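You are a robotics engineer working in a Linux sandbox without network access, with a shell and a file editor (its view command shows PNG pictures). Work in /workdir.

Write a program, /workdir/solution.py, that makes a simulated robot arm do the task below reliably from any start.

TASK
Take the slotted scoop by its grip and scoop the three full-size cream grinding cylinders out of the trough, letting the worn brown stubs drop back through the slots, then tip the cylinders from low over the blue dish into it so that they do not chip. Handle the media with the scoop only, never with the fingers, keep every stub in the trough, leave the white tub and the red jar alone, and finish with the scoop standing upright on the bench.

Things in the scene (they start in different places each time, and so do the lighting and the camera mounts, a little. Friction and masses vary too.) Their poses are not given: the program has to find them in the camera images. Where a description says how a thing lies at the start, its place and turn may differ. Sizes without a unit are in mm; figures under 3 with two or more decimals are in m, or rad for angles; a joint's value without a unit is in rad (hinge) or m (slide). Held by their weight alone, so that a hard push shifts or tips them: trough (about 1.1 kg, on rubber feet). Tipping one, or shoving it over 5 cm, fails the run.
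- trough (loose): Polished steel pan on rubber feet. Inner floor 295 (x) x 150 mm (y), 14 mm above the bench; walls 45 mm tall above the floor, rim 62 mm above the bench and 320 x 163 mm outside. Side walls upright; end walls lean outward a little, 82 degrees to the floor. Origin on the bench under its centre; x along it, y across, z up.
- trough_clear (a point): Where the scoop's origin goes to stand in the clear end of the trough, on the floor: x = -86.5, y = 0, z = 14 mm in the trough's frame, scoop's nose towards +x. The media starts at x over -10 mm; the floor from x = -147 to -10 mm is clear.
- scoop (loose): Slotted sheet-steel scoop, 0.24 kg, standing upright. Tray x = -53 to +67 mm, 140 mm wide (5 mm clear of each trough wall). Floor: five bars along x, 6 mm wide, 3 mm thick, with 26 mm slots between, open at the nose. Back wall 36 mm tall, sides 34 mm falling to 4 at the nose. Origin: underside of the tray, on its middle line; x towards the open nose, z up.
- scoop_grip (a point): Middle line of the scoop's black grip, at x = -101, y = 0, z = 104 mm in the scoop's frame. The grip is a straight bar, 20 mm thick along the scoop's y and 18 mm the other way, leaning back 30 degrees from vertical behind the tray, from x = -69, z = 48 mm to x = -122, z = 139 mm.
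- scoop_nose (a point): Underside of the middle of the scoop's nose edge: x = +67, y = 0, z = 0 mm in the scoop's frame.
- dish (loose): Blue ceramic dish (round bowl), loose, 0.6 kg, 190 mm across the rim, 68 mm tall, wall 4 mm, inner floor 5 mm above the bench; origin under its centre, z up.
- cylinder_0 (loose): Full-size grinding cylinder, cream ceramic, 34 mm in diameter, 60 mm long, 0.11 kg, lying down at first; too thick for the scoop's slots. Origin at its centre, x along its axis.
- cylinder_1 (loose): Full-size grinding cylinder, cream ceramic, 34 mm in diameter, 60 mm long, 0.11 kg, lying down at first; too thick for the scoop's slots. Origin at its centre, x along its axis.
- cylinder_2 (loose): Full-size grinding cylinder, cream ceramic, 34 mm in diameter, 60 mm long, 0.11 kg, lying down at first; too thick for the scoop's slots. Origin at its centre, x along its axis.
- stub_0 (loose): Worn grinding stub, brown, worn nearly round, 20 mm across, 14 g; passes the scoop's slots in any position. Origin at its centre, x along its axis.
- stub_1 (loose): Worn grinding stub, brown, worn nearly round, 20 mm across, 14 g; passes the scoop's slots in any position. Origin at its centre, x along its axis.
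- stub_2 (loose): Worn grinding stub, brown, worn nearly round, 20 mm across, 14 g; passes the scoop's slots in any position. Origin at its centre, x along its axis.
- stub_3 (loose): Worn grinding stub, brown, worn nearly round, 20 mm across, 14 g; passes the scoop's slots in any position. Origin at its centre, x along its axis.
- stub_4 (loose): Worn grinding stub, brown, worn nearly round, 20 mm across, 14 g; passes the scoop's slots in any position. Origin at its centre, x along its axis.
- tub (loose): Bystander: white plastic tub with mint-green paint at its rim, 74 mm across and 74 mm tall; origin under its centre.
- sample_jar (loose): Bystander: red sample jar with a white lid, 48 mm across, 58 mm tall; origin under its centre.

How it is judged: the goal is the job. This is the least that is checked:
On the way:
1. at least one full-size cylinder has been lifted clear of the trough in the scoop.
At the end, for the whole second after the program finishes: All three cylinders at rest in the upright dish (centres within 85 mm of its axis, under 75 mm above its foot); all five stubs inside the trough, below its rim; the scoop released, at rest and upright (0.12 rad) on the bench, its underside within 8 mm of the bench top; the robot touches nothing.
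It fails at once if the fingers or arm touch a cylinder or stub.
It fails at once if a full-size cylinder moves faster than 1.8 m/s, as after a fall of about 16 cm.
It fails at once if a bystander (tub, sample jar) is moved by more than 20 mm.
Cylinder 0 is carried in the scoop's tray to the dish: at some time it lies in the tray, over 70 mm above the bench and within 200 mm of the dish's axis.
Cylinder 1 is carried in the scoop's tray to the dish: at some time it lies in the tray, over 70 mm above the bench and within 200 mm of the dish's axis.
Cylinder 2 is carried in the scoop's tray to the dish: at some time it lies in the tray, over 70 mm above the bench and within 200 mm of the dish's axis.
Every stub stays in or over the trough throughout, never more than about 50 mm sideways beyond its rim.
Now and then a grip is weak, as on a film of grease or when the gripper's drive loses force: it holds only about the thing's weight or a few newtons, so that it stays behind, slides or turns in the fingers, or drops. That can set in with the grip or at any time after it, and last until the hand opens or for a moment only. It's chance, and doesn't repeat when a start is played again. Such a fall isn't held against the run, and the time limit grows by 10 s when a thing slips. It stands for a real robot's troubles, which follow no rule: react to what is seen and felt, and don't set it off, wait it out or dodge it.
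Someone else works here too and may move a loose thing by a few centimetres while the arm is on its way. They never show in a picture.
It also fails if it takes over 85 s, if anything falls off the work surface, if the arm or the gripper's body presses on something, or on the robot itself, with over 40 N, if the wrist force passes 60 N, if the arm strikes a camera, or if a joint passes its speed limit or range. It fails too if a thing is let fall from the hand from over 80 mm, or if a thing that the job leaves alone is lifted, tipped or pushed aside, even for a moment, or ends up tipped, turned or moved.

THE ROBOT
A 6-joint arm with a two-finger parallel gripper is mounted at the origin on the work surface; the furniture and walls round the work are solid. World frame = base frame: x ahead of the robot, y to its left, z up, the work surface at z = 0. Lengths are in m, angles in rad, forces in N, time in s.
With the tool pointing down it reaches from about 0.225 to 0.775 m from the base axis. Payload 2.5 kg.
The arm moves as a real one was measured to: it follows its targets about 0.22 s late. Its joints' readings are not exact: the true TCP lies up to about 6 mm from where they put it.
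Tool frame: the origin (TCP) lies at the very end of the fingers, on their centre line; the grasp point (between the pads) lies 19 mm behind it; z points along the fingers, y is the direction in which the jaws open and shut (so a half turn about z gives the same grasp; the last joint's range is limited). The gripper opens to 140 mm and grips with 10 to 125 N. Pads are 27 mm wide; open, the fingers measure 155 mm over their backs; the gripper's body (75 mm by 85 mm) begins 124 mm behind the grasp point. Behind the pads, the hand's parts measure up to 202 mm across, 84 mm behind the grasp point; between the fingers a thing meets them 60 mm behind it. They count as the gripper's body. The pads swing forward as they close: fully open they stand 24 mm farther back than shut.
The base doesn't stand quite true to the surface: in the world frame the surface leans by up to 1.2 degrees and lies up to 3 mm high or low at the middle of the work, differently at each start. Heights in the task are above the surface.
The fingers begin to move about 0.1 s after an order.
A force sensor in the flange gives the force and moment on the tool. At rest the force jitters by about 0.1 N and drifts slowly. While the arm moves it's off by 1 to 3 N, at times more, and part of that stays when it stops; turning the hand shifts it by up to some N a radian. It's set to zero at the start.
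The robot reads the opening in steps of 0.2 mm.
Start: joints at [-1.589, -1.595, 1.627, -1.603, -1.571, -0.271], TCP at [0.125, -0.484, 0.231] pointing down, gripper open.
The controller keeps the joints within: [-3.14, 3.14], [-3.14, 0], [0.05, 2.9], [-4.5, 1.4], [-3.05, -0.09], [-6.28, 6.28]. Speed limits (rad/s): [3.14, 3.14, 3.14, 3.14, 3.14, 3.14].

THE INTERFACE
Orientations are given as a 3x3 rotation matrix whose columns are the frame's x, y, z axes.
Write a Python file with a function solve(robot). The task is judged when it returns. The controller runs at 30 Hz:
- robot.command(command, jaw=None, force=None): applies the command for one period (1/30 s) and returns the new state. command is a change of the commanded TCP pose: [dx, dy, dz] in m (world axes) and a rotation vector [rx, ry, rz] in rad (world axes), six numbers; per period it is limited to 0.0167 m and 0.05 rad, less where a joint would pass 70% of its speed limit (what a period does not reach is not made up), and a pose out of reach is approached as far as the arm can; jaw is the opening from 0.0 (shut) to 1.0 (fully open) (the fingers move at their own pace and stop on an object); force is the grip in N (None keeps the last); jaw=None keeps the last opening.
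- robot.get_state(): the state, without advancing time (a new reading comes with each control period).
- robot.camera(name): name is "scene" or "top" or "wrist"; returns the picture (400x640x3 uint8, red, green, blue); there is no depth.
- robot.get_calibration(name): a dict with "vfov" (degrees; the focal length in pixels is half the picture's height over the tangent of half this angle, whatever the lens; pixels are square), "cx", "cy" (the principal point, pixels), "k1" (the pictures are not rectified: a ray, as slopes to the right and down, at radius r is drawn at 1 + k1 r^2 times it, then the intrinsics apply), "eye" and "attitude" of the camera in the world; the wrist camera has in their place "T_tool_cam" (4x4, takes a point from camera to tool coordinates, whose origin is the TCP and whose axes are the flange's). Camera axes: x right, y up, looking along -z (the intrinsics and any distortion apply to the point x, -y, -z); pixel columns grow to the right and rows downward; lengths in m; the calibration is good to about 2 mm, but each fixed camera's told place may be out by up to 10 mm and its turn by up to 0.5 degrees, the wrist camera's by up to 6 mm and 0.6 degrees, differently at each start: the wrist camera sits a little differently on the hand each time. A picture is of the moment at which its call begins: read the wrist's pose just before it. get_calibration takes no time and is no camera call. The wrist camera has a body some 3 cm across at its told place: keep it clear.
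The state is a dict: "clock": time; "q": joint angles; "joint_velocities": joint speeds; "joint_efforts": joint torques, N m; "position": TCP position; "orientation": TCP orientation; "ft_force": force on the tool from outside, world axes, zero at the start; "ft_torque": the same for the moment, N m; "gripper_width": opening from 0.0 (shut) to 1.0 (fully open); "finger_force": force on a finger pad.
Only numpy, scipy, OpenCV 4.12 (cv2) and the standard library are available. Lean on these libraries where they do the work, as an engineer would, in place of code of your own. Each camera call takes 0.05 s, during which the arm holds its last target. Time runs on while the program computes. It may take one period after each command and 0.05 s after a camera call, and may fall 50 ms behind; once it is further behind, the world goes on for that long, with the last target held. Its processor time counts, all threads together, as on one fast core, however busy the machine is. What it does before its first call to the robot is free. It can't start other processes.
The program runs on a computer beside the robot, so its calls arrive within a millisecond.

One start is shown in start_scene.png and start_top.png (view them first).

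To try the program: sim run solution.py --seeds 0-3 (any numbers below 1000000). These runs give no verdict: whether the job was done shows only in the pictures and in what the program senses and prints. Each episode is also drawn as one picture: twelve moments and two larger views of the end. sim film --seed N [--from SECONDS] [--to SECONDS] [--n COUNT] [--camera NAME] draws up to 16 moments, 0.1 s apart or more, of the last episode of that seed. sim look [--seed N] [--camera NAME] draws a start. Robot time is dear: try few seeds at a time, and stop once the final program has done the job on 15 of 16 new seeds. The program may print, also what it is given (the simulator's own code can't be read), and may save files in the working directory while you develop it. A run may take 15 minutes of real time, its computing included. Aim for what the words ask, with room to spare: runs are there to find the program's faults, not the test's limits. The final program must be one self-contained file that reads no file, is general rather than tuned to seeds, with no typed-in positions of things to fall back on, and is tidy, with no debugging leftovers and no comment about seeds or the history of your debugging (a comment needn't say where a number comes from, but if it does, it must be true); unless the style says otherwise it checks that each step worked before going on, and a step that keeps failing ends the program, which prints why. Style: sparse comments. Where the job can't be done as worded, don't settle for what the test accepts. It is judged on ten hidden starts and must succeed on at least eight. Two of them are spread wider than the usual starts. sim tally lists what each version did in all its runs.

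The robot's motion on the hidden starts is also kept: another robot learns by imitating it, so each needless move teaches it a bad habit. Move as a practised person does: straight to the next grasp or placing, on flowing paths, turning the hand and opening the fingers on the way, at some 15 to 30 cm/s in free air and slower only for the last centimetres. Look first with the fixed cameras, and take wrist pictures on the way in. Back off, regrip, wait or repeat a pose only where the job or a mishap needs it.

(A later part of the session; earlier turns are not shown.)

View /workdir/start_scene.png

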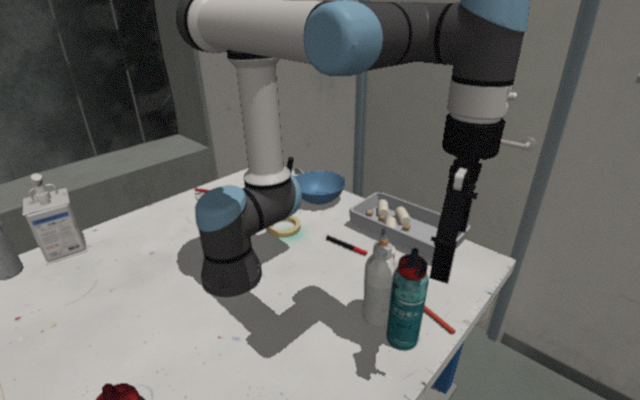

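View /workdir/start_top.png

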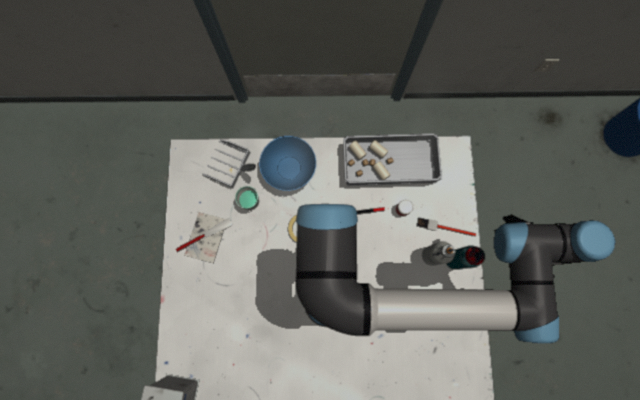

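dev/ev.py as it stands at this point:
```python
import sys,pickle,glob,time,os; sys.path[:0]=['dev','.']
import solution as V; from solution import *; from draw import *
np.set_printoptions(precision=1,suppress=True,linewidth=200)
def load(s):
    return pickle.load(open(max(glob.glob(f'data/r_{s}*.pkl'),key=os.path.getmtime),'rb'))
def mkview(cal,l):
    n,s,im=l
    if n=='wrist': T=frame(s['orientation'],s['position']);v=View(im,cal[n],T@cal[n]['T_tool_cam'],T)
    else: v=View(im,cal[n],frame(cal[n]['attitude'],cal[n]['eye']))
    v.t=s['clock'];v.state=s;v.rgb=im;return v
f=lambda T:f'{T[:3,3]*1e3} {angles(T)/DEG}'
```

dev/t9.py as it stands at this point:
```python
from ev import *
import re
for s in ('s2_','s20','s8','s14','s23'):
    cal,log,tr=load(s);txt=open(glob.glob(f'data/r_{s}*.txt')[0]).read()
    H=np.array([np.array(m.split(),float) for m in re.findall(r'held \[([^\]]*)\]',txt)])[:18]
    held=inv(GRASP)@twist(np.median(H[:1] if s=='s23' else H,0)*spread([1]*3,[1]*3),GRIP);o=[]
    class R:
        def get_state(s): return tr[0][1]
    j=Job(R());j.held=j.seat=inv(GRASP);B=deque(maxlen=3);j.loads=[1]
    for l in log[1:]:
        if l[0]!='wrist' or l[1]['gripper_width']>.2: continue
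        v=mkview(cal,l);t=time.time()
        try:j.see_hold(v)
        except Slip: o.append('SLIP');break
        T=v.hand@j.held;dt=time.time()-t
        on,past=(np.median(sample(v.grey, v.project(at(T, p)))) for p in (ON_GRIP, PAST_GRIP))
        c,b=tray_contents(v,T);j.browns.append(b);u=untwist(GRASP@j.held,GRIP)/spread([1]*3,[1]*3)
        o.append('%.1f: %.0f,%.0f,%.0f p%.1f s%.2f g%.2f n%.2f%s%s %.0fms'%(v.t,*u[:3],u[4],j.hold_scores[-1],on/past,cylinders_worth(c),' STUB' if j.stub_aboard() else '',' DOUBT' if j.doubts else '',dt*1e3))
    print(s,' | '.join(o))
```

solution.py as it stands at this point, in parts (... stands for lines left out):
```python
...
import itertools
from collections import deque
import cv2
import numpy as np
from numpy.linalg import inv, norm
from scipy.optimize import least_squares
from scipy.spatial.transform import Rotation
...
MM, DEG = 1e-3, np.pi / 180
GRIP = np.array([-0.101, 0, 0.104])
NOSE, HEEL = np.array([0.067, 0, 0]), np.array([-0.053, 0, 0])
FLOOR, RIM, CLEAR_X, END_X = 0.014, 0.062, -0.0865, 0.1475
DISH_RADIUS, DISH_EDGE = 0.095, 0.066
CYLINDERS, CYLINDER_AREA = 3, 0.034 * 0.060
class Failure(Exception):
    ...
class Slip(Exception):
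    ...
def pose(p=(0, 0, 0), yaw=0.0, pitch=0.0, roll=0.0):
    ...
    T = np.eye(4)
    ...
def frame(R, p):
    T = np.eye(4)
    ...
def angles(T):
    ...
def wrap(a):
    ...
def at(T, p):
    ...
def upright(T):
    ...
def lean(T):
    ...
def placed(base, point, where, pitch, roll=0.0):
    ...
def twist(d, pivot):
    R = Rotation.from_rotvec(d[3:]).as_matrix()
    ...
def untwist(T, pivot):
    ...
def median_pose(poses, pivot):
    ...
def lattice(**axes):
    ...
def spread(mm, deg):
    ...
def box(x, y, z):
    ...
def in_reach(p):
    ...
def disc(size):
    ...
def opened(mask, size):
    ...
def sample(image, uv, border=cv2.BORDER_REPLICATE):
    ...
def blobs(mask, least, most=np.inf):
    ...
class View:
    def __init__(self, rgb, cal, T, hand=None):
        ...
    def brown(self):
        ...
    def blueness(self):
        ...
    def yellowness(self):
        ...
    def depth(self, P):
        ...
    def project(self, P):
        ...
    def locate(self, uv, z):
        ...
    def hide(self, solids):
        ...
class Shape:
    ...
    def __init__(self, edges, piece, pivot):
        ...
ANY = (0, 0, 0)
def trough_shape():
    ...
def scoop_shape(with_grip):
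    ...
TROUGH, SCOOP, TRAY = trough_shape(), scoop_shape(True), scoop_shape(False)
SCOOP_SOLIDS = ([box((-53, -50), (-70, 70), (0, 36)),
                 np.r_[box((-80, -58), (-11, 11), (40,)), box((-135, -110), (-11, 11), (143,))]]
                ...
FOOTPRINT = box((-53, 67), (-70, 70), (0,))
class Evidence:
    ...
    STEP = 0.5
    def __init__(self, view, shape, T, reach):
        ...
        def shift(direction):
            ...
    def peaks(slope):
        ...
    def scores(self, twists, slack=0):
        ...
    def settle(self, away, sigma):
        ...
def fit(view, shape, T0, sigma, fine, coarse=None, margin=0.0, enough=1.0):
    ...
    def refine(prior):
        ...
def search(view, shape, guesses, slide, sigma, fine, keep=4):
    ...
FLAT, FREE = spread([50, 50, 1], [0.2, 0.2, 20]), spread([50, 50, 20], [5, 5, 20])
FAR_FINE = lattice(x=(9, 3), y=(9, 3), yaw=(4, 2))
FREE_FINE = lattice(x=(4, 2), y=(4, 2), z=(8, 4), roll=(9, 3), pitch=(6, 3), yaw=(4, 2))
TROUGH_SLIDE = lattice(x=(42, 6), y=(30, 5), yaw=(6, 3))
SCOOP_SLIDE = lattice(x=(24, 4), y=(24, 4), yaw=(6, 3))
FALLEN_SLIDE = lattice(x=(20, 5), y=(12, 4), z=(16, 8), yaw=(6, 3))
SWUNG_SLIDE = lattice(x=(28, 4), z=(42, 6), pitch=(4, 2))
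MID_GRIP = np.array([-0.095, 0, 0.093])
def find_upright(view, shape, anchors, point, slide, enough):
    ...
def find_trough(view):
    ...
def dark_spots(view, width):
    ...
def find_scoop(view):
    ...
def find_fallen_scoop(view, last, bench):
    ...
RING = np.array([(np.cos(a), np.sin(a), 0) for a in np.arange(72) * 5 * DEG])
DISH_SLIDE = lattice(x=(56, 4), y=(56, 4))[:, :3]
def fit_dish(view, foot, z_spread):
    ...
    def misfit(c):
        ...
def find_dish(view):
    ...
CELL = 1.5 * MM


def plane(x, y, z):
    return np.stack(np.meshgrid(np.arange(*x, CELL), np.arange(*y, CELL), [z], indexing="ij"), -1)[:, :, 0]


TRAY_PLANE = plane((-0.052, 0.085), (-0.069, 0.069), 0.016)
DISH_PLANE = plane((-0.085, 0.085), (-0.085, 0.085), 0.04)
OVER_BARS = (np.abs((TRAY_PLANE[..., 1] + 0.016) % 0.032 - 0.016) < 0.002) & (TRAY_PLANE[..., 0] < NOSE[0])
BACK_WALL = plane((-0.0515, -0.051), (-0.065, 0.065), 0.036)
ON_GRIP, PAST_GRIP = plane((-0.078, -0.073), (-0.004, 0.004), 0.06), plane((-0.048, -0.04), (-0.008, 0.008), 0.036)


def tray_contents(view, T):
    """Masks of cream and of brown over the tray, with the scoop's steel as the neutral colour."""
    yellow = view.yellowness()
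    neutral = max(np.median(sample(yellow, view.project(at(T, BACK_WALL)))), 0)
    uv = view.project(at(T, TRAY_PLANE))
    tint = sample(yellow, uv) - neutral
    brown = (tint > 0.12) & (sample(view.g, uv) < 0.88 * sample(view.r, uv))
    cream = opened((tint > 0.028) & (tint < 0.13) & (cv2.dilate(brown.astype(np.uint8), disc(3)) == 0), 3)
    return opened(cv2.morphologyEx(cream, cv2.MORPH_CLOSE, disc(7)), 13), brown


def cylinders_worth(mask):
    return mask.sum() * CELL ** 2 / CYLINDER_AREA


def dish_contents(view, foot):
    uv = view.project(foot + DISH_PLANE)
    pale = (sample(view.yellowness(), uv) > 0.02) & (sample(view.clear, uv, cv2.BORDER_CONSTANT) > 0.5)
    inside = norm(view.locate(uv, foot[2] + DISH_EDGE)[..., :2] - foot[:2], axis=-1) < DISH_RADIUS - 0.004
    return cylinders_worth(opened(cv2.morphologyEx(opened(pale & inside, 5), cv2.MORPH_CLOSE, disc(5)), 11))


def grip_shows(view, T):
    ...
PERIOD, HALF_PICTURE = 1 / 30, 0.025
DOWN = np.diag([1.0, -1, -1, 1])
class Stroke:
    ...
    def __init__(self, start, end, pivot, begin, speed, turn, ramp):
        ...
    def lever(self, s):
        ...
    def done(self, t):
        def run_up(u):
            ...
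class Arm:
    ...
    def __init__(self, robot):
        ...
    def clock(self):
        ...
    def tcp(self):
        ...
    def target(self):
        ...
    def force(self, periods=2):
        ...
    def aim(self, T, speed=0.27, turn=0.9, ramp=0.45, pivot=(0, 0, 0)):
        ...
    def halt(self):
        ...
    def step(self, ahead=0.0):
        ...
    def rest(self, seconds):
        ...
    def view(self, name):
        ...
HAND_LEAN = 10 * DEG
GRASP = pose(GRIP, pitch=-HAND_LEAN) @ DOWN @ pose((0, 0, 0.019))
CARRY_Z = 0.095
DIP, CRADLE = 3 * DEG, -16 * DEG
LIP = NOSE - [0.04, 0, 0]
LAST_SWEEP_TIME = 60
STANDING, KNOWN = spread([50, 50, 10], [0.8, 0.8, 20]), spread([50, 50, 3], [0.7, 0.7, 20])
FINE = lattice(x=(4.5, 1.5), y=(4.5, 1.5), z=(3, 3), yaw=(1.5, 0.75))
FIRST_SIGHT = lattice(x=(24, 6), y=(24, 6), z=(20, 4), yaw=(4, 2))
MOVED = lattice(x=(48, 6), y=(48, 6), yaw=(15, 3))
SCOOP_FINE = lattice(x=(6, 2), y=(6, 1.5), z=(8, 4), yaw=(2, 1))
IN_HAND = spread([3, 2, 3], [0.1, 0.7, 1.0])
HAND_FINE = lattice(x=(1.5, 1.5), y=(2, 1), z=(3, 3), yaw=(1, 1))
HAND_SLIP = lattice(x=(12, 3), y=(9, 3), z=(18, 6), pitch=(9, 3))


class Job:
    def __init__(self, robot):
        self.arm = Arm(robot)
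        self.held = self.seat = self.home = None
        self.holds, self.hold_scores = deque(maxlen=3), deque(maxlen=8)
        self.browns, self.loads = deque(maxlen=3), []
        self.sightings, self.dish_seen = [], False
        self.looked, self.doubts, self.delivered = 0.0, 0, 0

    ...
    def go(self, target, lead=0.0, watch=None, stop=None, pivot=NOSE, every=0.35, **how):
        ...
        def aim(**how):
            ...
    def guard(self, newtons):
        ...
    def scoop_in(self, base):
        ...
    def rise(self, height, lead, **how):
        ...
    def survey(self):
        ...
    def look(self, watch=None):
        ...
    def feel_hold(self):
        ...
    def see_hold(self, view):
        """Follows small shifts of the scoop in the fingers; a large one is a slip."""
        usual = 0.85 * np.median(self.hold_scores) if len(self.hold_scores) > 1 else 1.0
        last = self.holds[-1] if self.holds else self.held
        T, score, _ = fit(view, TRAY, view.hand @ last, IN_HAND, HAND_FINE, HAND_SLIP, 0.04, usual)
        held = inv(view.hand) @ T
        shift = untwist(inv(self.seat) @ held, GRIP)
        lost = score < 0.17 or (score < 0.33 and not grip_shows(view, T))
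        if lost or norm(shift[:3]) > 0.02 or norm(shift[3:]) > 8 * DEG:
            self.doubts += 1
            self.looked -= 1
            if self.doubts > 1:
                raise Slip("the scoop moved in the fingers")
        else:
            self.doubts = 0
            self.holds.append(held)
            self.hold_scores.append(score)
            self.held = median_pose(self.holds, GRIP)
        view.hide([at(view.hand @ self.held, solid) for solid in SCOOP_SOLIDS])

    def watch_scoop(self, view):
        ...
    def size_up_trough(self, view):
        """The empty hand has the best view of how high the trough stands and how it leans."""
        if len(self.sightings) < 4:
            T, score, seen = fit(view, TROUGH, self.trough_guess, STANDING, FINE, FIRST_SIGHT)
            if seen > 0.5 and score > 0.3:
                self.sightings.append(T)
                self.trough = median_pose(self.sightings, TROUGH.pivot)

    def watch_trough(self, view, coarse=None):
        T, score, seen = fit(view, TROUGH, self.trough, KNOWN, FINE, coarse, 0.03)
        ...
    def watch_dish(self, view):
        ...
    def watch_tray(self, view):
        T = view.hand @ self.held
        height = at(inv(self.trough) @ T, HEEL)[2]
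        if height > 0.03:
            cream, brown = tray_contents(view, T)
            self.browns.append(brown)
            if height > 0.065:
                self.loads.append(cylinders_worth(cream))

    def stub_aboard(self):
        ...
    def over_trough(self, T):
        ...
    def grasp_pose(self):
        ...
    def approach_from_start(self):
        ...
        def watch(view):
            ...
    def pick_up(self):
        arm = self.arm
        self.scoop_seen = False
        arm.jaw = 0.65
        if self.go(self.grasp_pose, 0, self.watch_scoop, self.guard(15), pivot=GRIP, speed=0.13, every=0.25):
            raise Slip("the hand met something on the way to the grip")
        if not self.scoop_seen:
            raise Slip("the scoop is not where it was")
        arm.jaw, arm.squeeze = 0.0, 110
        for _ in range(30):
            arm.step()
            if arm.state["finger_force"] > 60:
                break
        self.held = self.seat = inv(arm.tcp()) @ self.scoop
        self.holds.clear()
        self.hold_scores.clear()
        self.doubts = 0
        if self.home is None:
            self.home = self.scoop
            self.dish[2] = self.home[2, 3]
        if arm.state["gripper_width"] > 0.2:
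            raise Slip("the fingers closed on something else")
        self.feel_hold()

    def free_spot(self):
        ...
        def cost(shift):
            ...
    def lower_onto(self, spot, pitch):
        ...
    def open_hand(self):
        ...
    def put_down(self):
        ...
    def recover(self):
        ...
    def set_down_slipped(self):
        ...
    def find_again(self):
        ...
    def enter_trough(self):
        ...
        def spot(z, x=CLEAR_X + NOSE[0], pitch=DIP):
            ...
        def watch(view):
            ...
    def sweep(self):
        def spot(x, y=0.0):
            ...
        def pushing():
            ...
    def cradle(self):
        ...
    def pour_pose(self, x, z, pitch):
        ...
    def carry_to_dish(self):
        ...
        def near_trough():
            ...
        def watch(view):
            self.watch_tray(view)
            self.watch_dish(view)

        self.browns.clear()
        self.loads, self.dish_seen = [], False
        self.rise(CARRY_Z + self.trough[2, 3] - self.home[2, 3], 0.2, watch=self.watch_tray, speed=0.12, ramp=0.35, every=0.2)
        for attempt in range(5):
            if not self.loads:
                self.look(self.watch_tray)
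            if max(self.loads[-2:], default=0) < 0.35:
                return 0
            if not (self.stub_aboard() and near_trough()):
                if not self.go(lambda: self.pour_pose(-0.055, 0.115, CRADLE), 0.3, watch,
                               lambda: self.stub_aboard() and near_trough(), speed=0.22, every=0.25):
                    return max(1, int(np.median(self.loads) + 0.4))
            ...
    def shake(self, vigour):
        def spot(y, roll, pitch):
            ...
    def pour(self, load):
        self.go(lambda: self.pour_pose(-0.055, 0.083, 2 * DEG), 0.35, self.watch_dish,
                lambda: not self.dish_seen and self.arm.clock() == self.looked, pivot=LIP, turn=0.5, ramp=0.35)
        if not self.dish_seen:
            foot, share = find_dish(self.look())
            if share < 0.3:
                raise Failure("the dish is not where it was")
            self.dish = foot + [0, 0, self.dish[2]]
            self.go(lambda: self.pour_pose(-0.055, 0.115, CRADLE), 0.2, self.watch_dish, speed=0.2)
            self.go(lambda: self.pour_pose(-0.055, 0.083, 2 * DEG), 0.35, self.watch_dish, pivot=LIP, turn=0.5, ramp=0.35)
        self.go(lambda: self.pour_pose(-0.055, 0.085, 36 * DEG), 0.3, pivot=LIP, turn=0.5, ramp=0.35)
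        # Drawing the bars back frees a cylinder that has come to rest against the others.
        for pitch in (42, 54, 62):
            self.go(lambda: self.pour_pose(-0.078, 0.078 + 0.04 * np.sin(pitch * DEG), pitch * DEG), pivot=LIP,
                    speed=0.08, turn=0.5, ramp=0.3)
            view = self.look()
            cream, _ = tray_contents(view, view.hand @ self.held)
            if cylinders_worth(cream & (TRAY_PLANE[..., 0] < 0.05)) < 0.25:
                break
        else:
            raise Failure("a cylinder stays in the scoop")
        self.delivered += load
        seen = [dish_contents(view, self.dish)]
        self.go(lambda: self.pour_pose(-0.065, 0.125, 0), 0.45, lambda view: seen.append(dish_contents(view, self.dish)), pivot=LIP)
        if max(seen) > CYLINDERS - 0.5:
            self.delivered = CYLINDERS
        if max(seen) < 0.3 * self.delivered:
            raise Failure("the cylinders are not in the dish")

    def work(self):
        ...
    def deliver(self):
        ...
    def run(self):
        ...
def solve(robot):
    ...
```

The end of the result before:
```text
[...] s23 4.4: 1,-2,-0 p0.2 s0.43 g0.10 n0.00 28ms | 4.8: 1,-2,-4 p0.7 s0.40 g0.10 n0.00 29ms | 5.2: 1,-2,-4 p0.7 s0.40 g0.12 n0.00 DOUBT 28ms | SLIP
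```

```bash
cd /workdir; cat > dev/t10.py <<'E'
from ev import *
rows=[]
np.set_printoptions(precision=3)
for s,ts in (('s2_',(16.9,17.6,18.4,22.1)),('s20',(12.8,13.2,14.1,18)),('s8',(14.6,15,15.8,16.6)),('s14',(14.4,14.9,15.7,18.5))):
    cal,log,tr=load(s);a=[]
    for t in ts:
        v=mkview(cal,min(log[1:-1],key=lambda l:abs(l[1]['clock']-t)))
        T=fit(v,TRAY,v.hand@inv(GRASP),IN_HAND,HAND_FINE,HAND_SLIP)[0]
        st=[np.median(sample(c,v.project(at(T,BACK_WALL)))) for c in(v.r,v.g,v.b)]
        uv=v.project(at(T,TRAY_PLANE));y=sample(v.yellowness(),uv);gr=sample(v.g,uv)/sample(v.r,uv)
        print(s,t,np.array(st),'ysteel %.3f'%(((st[0]+st[1])/2-st[2])/((st[0]+st[1])/2+st[2]+.05)),np.percentile(y,[10,50,65,80,90,95,99]),np.percentile(gr,[1,5,10,20,35,50]))
        c,b=tray_contents(v,T)
        im=np.dstack([sample(x,uv) for x in(v.b,v.g,v.r)])*200
        a.append(np.hstack([np.clip(im,0,255).astype(np.uint8),cv2.applyColorMap(np.clip((y+.05)/.3*255,0,255).astype(np.uint8),cv2.COLORMAP_JET),np.dstack([c*255,c*255,b*255]).astype(np.uint8)]))
    rows.append(np.hstack(a))
cv2.imwrite('m.png',cv2.resize(np.vstack(rows),None,fx=1.7,fy=1.7))
E
python3 dev/t10.py
```

View /workdir/m.png

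```text
s2_ 16.9 [0.783 0.777 0.786] ysteel -0.004 [-0.006  0.001  0.049  0.067  0.07   0.098  0.2  ] [0.809 0.893 0.947 0.952 0.968 0.988]
s2_ 17.6 [0.775 0.771 0.779] ysteel -0.004 [-0.005  0.002  0.035  0.066  0.069  0.071  0.186] [0.817 0.946 0.949 0.953 0.976 0.991]
s2_ 18.4 [0.768 0.764 0.776] ysteel -0.006 [-0.004  0.001  0.016  0.065  0.068  0.069  0.071] [0.944 0.948 0.95  0.953 0.987 0.995]
s2_ 22.1 [0.461 0.459 0.463] ysteel -0.003 [-0.228 -0.018 -0.005 -0.001  0.001  0.061  0.068] [0.944 0.954 0.985 0.991 0.995 1.01 ]
s20 12.8 [0.764 0.755 0.79 ] ysteel -0.019 [-0.017  0.     0.055  0.065  0.068  0.123  0.163] [0.829 0.863 0.947 0.952 0.964 0.981]
s20 13.2 [0.816 0.813 0.85 ] ysteel -0.021 [-0.019  0.     0.048  0.063  0.066  0.068  0.166] [0.834 0.947 0.954 0.959 0.971 0.987]
s20 14.1 [0.779 0.775 0.811] ysteel -0.021 [-0.014  0.     0.015  0.061  0.064  0.065  0.067] [0.951 0.954 0.956 0.96  0.983 0.998]
s20 18 [0.574 0.573 0.59 ] ysteel -0.014 [-0.217 -0.02  -0.004 -0.     0.057  0.063  0.066] [0.947 0.953 0.961 0.994 0.998 1.002]
s8 14.6 [0.874 0.826 0.79 ] ysteel 0.035 [-0.013  0.038  0.058  0.124  0.139  0.247  0.271] [0.74  0.755 0.869 0.891 0.927 0.95 ]
s8 15 [0.898 0.871 0.847] ysteel 0.021 [-0.006  0.039  0.051  0.116  0.138  0.23   0.27 ] [0.751 0.777 0.884 0.915 0.941 0.964]
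s8 15.8 [0.914 0.894 0.877] ysteel 0.015 [-0.008  0.04   0.067  0.098  0.133  0.139  0.263] [0.755 0.883 0.891 0.928 0.941 0.971]
s8 16.6 [0.92  0.896 0.884] ysteel 0.013 [-0.185  0.012  0.043  0.074  0.118  0.131  0.135] [0.881 0.89  0.911 0.937 0.979 1.002]
s14 14.4 [0.75  0.745 0.772] ysteel -0.015 [-0.016  0.001  0.059  0.066  0.068  0.128  0.169] [0.831 0.86  0.949 0.953 0.958 0.983]
s14 14.9 [0.76  0.754 0.783] ysteel -0.016 [-0.016  0.001  0.049  0.064  0.067  0.068  0.127] [0.857 0.949 0.951 0.954 0.963 0.986]
s14 15.7 [0.635 0.629 0.655] ysteel -0.017 [-0.018  0.001  0.017  0.062  0.065  0.066  0.068] [0.949 0.952 0.953 0.956 0.982 0.995]
s14 18.5 [0.822 0.817 0.846] ysteel -0.016 [-0.189 -0.017 -0.004 -0.001  0.047  0.059  0.064] [0.947 0.952 0.966 0.993 0.996 1.   ]
```

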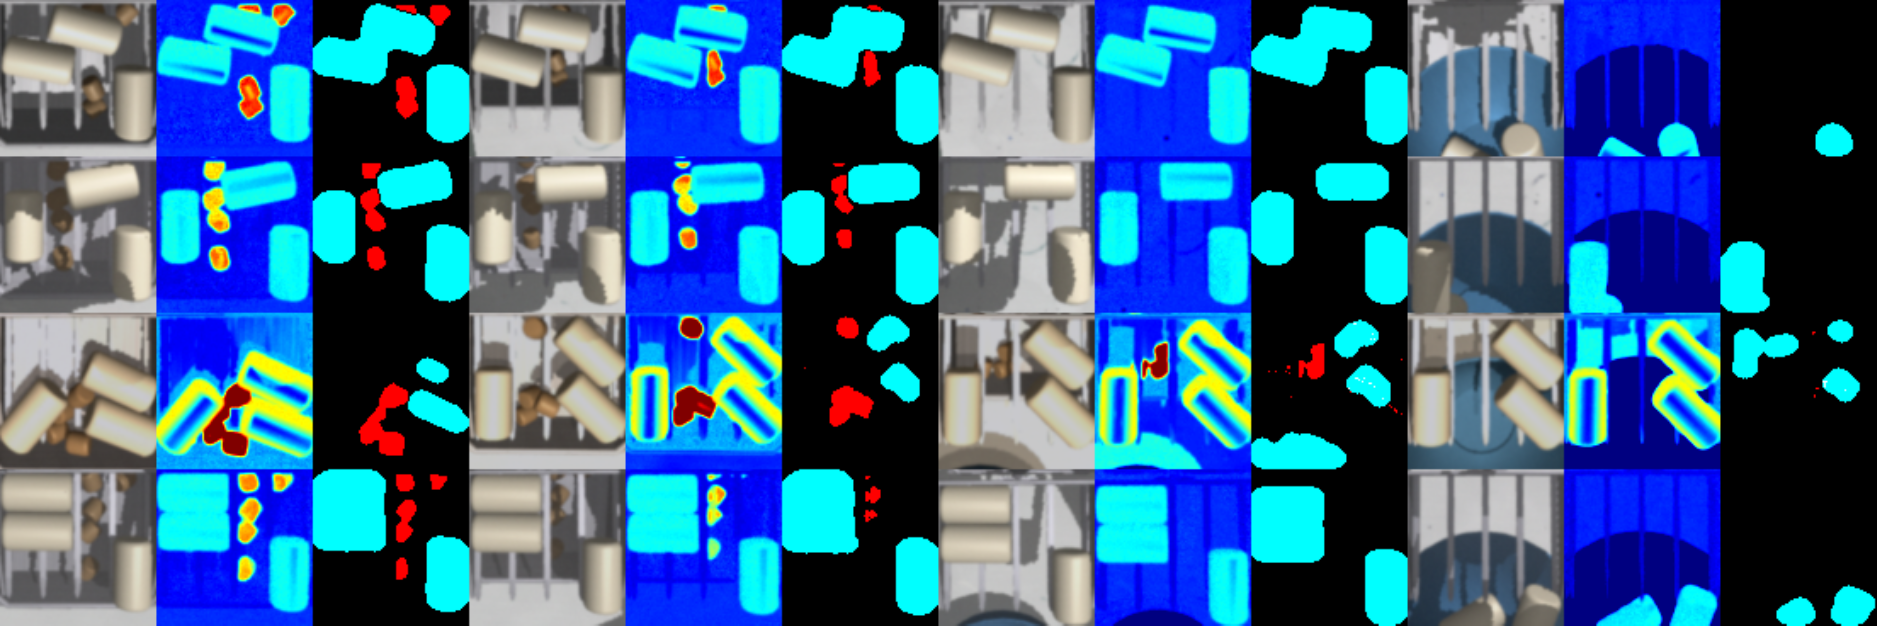

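```bash
cd /workdir; python3 - <<'E'
s=open('solution.py').read()
def rep(a,b,n=1):
    global s
    assert s.count(a)>=1,a
    s=s.replace(a,b)
a=s.index('TRAY_PLANE = plane'); b=s.index('def dish_contents')
s=s[:a]+'''TRAY_PLANE = plane((-0.052, 0.09), (-0.075, 0.075), 0.003)
MEDIA_PLANE = plane((-0.005, 0.145), (-0.072, 0.072), 0.03)
DISH_PLANE = plane((-0.085, 0.085), (-0.085, 0.085), 0.04)
OVER_BARS = (np.abs((TRAY_PLANE[..., 1] + 0.016) % 0.032 - 0.016) < 0.0016) & (TRAY_PLANE[..., 0] < 0.055)
ON_GRIP, PAST_GRIP = plane((-0.078, -0.073), (-0.004, 0.004), 0.06), plane((-0.048, -0.04), (-0.008, 0.008), 0.036)


def cream_tint(view, trough):
    """The cylinders' yellowness in this light: they cover a quarter of the trough's far half, the yellower stubs less."""
    return np.percentile(sample(view.yellowness(), view.project(at(trough, MEDIA_PLANE))), 85)


def tray_contents(view, T, tint):
    """Masks of cream and of brown over the tray."""
    uv = view.project(at(T, TRAY_PLANE))
    yellow = sample(view.yellowness(), uv)
    brown = yellow > tint + 0.05
    cream = opened((yellow > 0.65 * tint) & (cv2.dilate(brown.astype(np.uint8), disc(5)) == 0), 3)
    highlights = cv2.morphologyEx(cream, cv2.MORPH_CLOSE, disc(15)) & (sample(view.grey, uv) > 0.85)
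    return opened(cv2.morphologyEx(cream | highlights, cv2.MORPH_CLOSE, disc(3)), 13), brown


def cylinders_worth(mask):
    return mask.sum() * CELL ** 2 / CYLINDER_AREA


'''+s[b:]
rep('''        last = self.holds[-1] if self.holds else self.held
        T, score, _ = fit(view, TRAY, view.hand @ last, IN_HAND, HAND_FINE, HAND_SLIP, 0.04, usual)
''','''        T, score, _ = fit(view, TRAY, view.hand @ self.anchor, IN_HAND, HAND_FINE, HAND_SLIP if self.holds else HAND_FIRST,
                          0.04 if self.holds else 0, usual)
''')
rep('''            self.doubts = 0
            self.holds.append(held)
''','''            self.doubts = 0
            change = untwist(inv(self.anchor) @ held, GRIP)
            if not self.holds or norm(change[:3]) > 0.005 or norm(change[3:]) > 2 * DEG:
                self.anchor = held
            self.holds.append(held)
''')
rep("HAND_SLIP = lattice(x=(12, 3), y=(9, 3), z=(18, 6), pitch=(9, 3))","HAND_FIRST = lattice(x=(9, 3), y=(10, 2), z=(6, 6))\nHAND_SLIP = lattice(x=(12, 3), z=(18, 6), pitch=(9, 3))")
rep("self.held = self.seat = inv(arm.tcp())","self.held = self.seat = self.anchor = inv(arm.tcp())")
rep("tray_contents(view, T)\n","tray_contents(view, T, self.tint)\n")
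rep("tray_contents(view, view.hand @ self.held)","tray_contents(view, view.hand @ self.held, self.tint)")
rep("self.loads.append(cylinders_worth(cream))","self.loads.append(cylinders_worth(cream) / 1.15)")
rep("int(np.median(self.loads) + 0.4)","int(np.median(self.loads) + 0.55)")
rep('''                self.trough = median_pose(self.sightings, TROUGH.pivot)
''','''                self.trough = median_pose(self.sightings, TROUGH.pivot)
                self.tints.append(cream_tint(view, T))
                self.tint = float(np.clip(np.median(self.tints), 0.045, 0.15))
''')
rep('''        self.sightings, self.dish_seen = [], False
''','''        self.sightings, self.dish_seen = [], False
        self.tints, self.tint = [], 0.07
''')
open('solution.py','w').write(s)
t=open('dev/t9.py').read()
t=t.replace("j.held=j.seat=inv(GRASP);","j.held=j.seat=j.anchor=inv(GRASP);j.trough=j.trough_guess=find_trough(mkview(cal,log[0]))[0];[j.size_up_trough(mkview(cal,l)) for l in log[1:6]];print(np.array(j.tints)*100,f(j.trough));").replace("tray_contents(v,T)","tray_contents(v,T,j.tint)").replace("cylinders_worth(c)","cylinders_worth(c)/1.15")
t=t.replace("print(s,' | '.join(o))","print(s,' | '.join(o[:14:3]+o[14:]))").replace(" g%.2f","").replace("on/past,","").replace(" %.0fms","").replace(",dt*1e3","")
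open('dev/t9.py','w').write(t)
E
export OMP_NUM_THREADS=1 OPENBLAS_NUM_THREADS=1; python3 dev/t9.py
```

```text
[7.  6.6 6.7 6.8] [ 454.5 -207.5    0.6] [84.3 -0.4 -0.7]
s2_ 5.8: 3,-2,-2 p0.1 s0.37 n0.00 | 6.9: 3,-2,-2 p0.5 s0.44 n0.00 | 8.5: 3,-3,-2 p0.3 s0.33 n0.00 | 12.2: 3,-3,-1 p0.2 s0.34 n0.00 | 13.3: 3,-3,-1 p0.0 s0.36 n0.75 | 14.0: 3,-3,-1 p0.0 s0.37 n1.15 | 14.4: 4,-3,-1 p0.0 s0.37 n1.96 | 14.8: 4,-3,-0 p-0.0 s0.42 n2.78 | 15.4: 4,-3,-0 p-0.2 s0.38 n2.91 | 15.8: 4,-3,-0 p-0.2 s0.36 n2.87 STUB | 16.2: 3,-3,-1 p-0.2 s0.40 n2.87 STUB | 16.5: 3,-3,-1 p-0.1 s0.42 n2.87 STUB | 16.9: 2,-3,-1 p0.0 s0.49 n2.79 STUB | 17.2: 2,-3,-2 p0.1 s0.46 n2.81 | 17.6: 2,-3,-2 p0.1 s0.46 n2.83 | 18.0: 2,-3,-2 p0.1 s0.47 n2.89 | 18.4: 2,-3,-2 p0.1 s0.47 n2.80 | 18.7: 2,-3,-2 p0.1 s0.47 n2.82 | 19.4: 2,-3,-2 p0.1 s0.45 n2.83 | 19.7: 2,-3,-2 p0.1 s0.42 n2.76 | 20.1: 2,-3,-2 p0.1 s0.47 n2.76 | 20.4: 2,-3,-2 p0.1 s0.43 n2.75 | 20.8: 2,-3,-2 p0.1 s0.39 n2.79 | 21.2: 2,-3,-2 p0.1 s0.41 n1.38 | 21.6: 1,-3,-2 p0.3 s0.43 n0.29 | 22.1: 1,-2,-2 p0.3 s0.43 n0.31 | 22.5: 2,-2,-2 p0.3 s0.45 n0.32 | 22.9: 2,-2,-2 p0.3 s0.40 n0.20 | 23.2: 2,-2,-2 p0.3 s0.44 n0.76 | 23.6: 2,-2,-2 p0.3 s0.44 n0.00 | 24.0: 2,-2,-2 p0.4 s0.40 n0.00 | 24.3: 2,-2,-3 p0.4 s0.42 n0.00 | 24.7: 2,-2,-3 p0.4 s0.39 n0.00
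[6.6 7.2 6.9 6.9] [ 449.3 -248.6   16.6] [95.6  0.3 -0.6]
s20 4.4: -1,-1,3 p0.5 s0.34 n0.00 | 5.6: -2,-2,3 p0.7 s0.41 n0.00 | 6.8: -2,-1,2 p0.6 s0.43 n0.44 | 7.7: -1,-1,2 p0.6 s0.38 n0.00 | 9.5: -1,-1,3 p0.6 s0.37 n0.26 | 10.3: -1,-1,2 p0.6 s0.35 n1.79 | 10.7: -1,-1,2 p0.6 s0.34 n2.14 | 11.2: -1,-1,2 p0.6 s0.33 n2.53 | 11.6: -1,-1,2 p0.6 s0.32 n2.76 | 12.0: -2,-1,2 p0.6 s0.35 n2.74 STUB | 12.4: -2,-1,2 p0.6 s0.38 n2.75 STUB | 12.8: -2,-1,2 p0.7 s0.40 n2.78 | 13.2: -2,-1,2 p0.8 s0.33 n2.80 | 13.7: -2,-1,1 p0.8 s0.35 n2.85 | 14.1: -1,-1,1 p0.8 s0.35 n2.82 | 14.5: -1,-2,1 p0.8 s0.36 n2.81 | 14.9: -1,-1,1 p0.8 s0.35 n2.78 | 15.3: -2,-2,2 p0.7 s0.39 n2.67 | 15.7: -2,-2,2 p0.6 s0.40 n2.68 | 16.1: -2,-2,2 p0.6 s0.38 n2.64 | 16.5: -2,-1,2 p0.6 s0.38 n2.58 | 16.9: -0,-1,2 p0.6 s0.39 n1.34 | 17.3: -0,-1,1 p0.7 s0.41 n0.95 | 17.6: -1,-1,0 p0.8 s0.40 n0.90 | 18.0: -1,-1,0 p0.8 s0.40 n0.89 | 18.4: -1,-1,0 p0.8 s0.37 n0.66 | 18.8: -1,-1,1 p0.8 s0.41 n0.67 | 19.1: -1,-1,1 p0.8 s0.43 n0.00 | 19.5: -1,-1,1 p0.9 s0.41 n0.00 | 19.9: -1,-1,1 p0.8 s0.38 n0.00
[10.4 13.1 13.4 12.8] [ 446.  -302.3    5.2] [93.5  0.3  0.1]
s8 5.2: -1,1,1 p0.3 s0.31 n0.00 | 6.4: -1,1,1 p0.5 s0.33 n0.00 | 7.6: -2,1,1 p0.5 s0.47 n0.00 | 8.8: -2,1,1 p0.4 s0.31 n1.06 | 9.8: -2,1,0 p0.4 s0.34 n0.00 | 11.3: -1,0,-3 p0.2 s0.33 n0.00 | 11.7: -1,0,-3 p0.2 s0.32 n0.29 | 12.1: -2,0,-3 p0.3 s0.29 n1.04 | 12.5: -2,0,-3 p0.4 s0.34 n0.81 STUB | 12.9: -2,1,1 p0.4 s0.29 n1.20 STUB | 13.3: -2,1,1 p0.4 s0.28 n1.84 | 13.7: -2,1,1 p0.3 s0.29 n2.91 | 14.2: -2,1,1 p0.3 s0.33 n2.88 | 14.6: -2,1,1 p0.3 s0.37 n2.49 STUB | 15.0: -3,1,-0 p0.3 s0.41 n2.85 STUB | 15.4: -3,1,-0 p0.3 s0.41 n2.67 DOUBT | 15.8: -3,1,-1 p0.6 s0.38 n2.67 | 16.2: -7,0,-6 p2.8 s0.40 n2.72 | 16.6: -7,0,-6 p2.8 s0.41 n2.77 | 17.0: -7,0,-6 p2.8 s0.40 n2.83 | 17.4: -7,1,-6 p2.8 s0.36 n2.95 | 17.8: -7,1,-5 p2.8 s0.37 n0.95 | 18.2: -7,1,-5 p2.9 s0.42 n0.65 | 18.6: -8,1,-5 p2.9 s0.37 n0.62 | 19.0: -8,1,-5 p2.9 s0.39 n0.63 | 19.4: -8,1,-5 p2.9 s0.41 n0.52 | 19.8: -8,1,-5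 p3.0 s0.41 n0.59 | 20.2: -8,1,-6 p3.1 s0.44 n1.33 | 20.6: -8,1,-7 p3.1 s0.36 n0.00 | 21.0: -8,1,-7 p3.1 s0.32 n0.00 | 21.4: -9,0,-8 p3.1 s0.33 n0.00 | 21.8: -9,0,-8 p3.1 s0.35 n0.00 | 22.1: -9,0,-8 p3.1 s0.27 n0.00
[7.  6.9 6.6 6.5] [ 459.7 -348.9   13.4] [94.7  0.6 -0.7]
s14 4.9: 4,-1,2 p0.4 s0.34 n0.00 | 6.1: 4,-1,1 p0.7 s0.34 n0.00 | 7.3: 1,-2,1 p0.8 s0.35 n0.00 | 8.4: -1,-2,5 p3.0 s0.35 n0.20 | 9.4: -0,-2,5 p3.1 s0.31 n0.00 | 10.7: 0,-2,5 p3.0 s0.27 n0.00 | 11.1: 0,-2,5 p3.0 s0.28 n0.13 | 11.5: 0,-2,5 p3.0 s0.28 n0.58 | 11.9: -0,-2,5 p3.0 s0.27 n0.73 | 12.4: -0,-2,5 p3.0 s0.26 n1.01 | 12.8: -0,-2,5 p3.1 s0.26 n2.13 | 13.2: -0,-2,5 p3.1 s0.22 n2.93 | 13.6: -1,-2,5 p3.2 s0.27 n2.92 | 14.0: -1,-2,5 p3.2 s0.40 n2.90 STUB | 14.4: -1,-2,5 p3.2 s0.42 n2.84 STUB | 14.9: -1,-2,5 p3.2 s0.43 n2.88 | 15.3: -1,-2,5 p3.2 s0.43 n2.82 | 15.7: -1,-2,5 p3.2 s0.36 n2.84 | 16.1: -1,-2,5 p3.2 s0.36 n2.73 | 16.5: -1,-2,5 p3.2 s0.37 n2.76 | 16.9: -1,-2,5 p3.1 s0.39 n2.71 | 17.3: -1,-2,5 p3.1 s0.31 n2.77 | 17.7: -1,-2,5 p3.1 s0.43 n0.87 | 18.1: -1,-2,5 p3.2 s0.49 n0.79 | 18.5: -2,-2,5 p3.3 s0.47 n0.64 | 18.9: -2,-2,5 p3.2 s0.46 n0.67 | 19.3: -2,-2,5 p3.3 s0.48 n0.64 | 19.7: -2,-2,5 p3.3 s0.41 n0.90 | 20.1: -1,-2,4 p3.3 s0.51 n0.18 | 20.5: -1,-2,5 p3.5 s0.41 n0.00 | 20.9: -1,-2,5 p3.5 s0.44 n0.00 | 21.3: -1,-2,5 p3.5 s0.45 n0.00 | 21.7: -1,-2,4 p3.5 s0.41 n0.00
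[6.7 6.9 6.8 7. ] [ 462.5 -317.5   17.4] [84.3  0.4 -0.2]
s23 4.4: 1,-2,-0 p0.2 s0.43 n0.00 | SLIP
```

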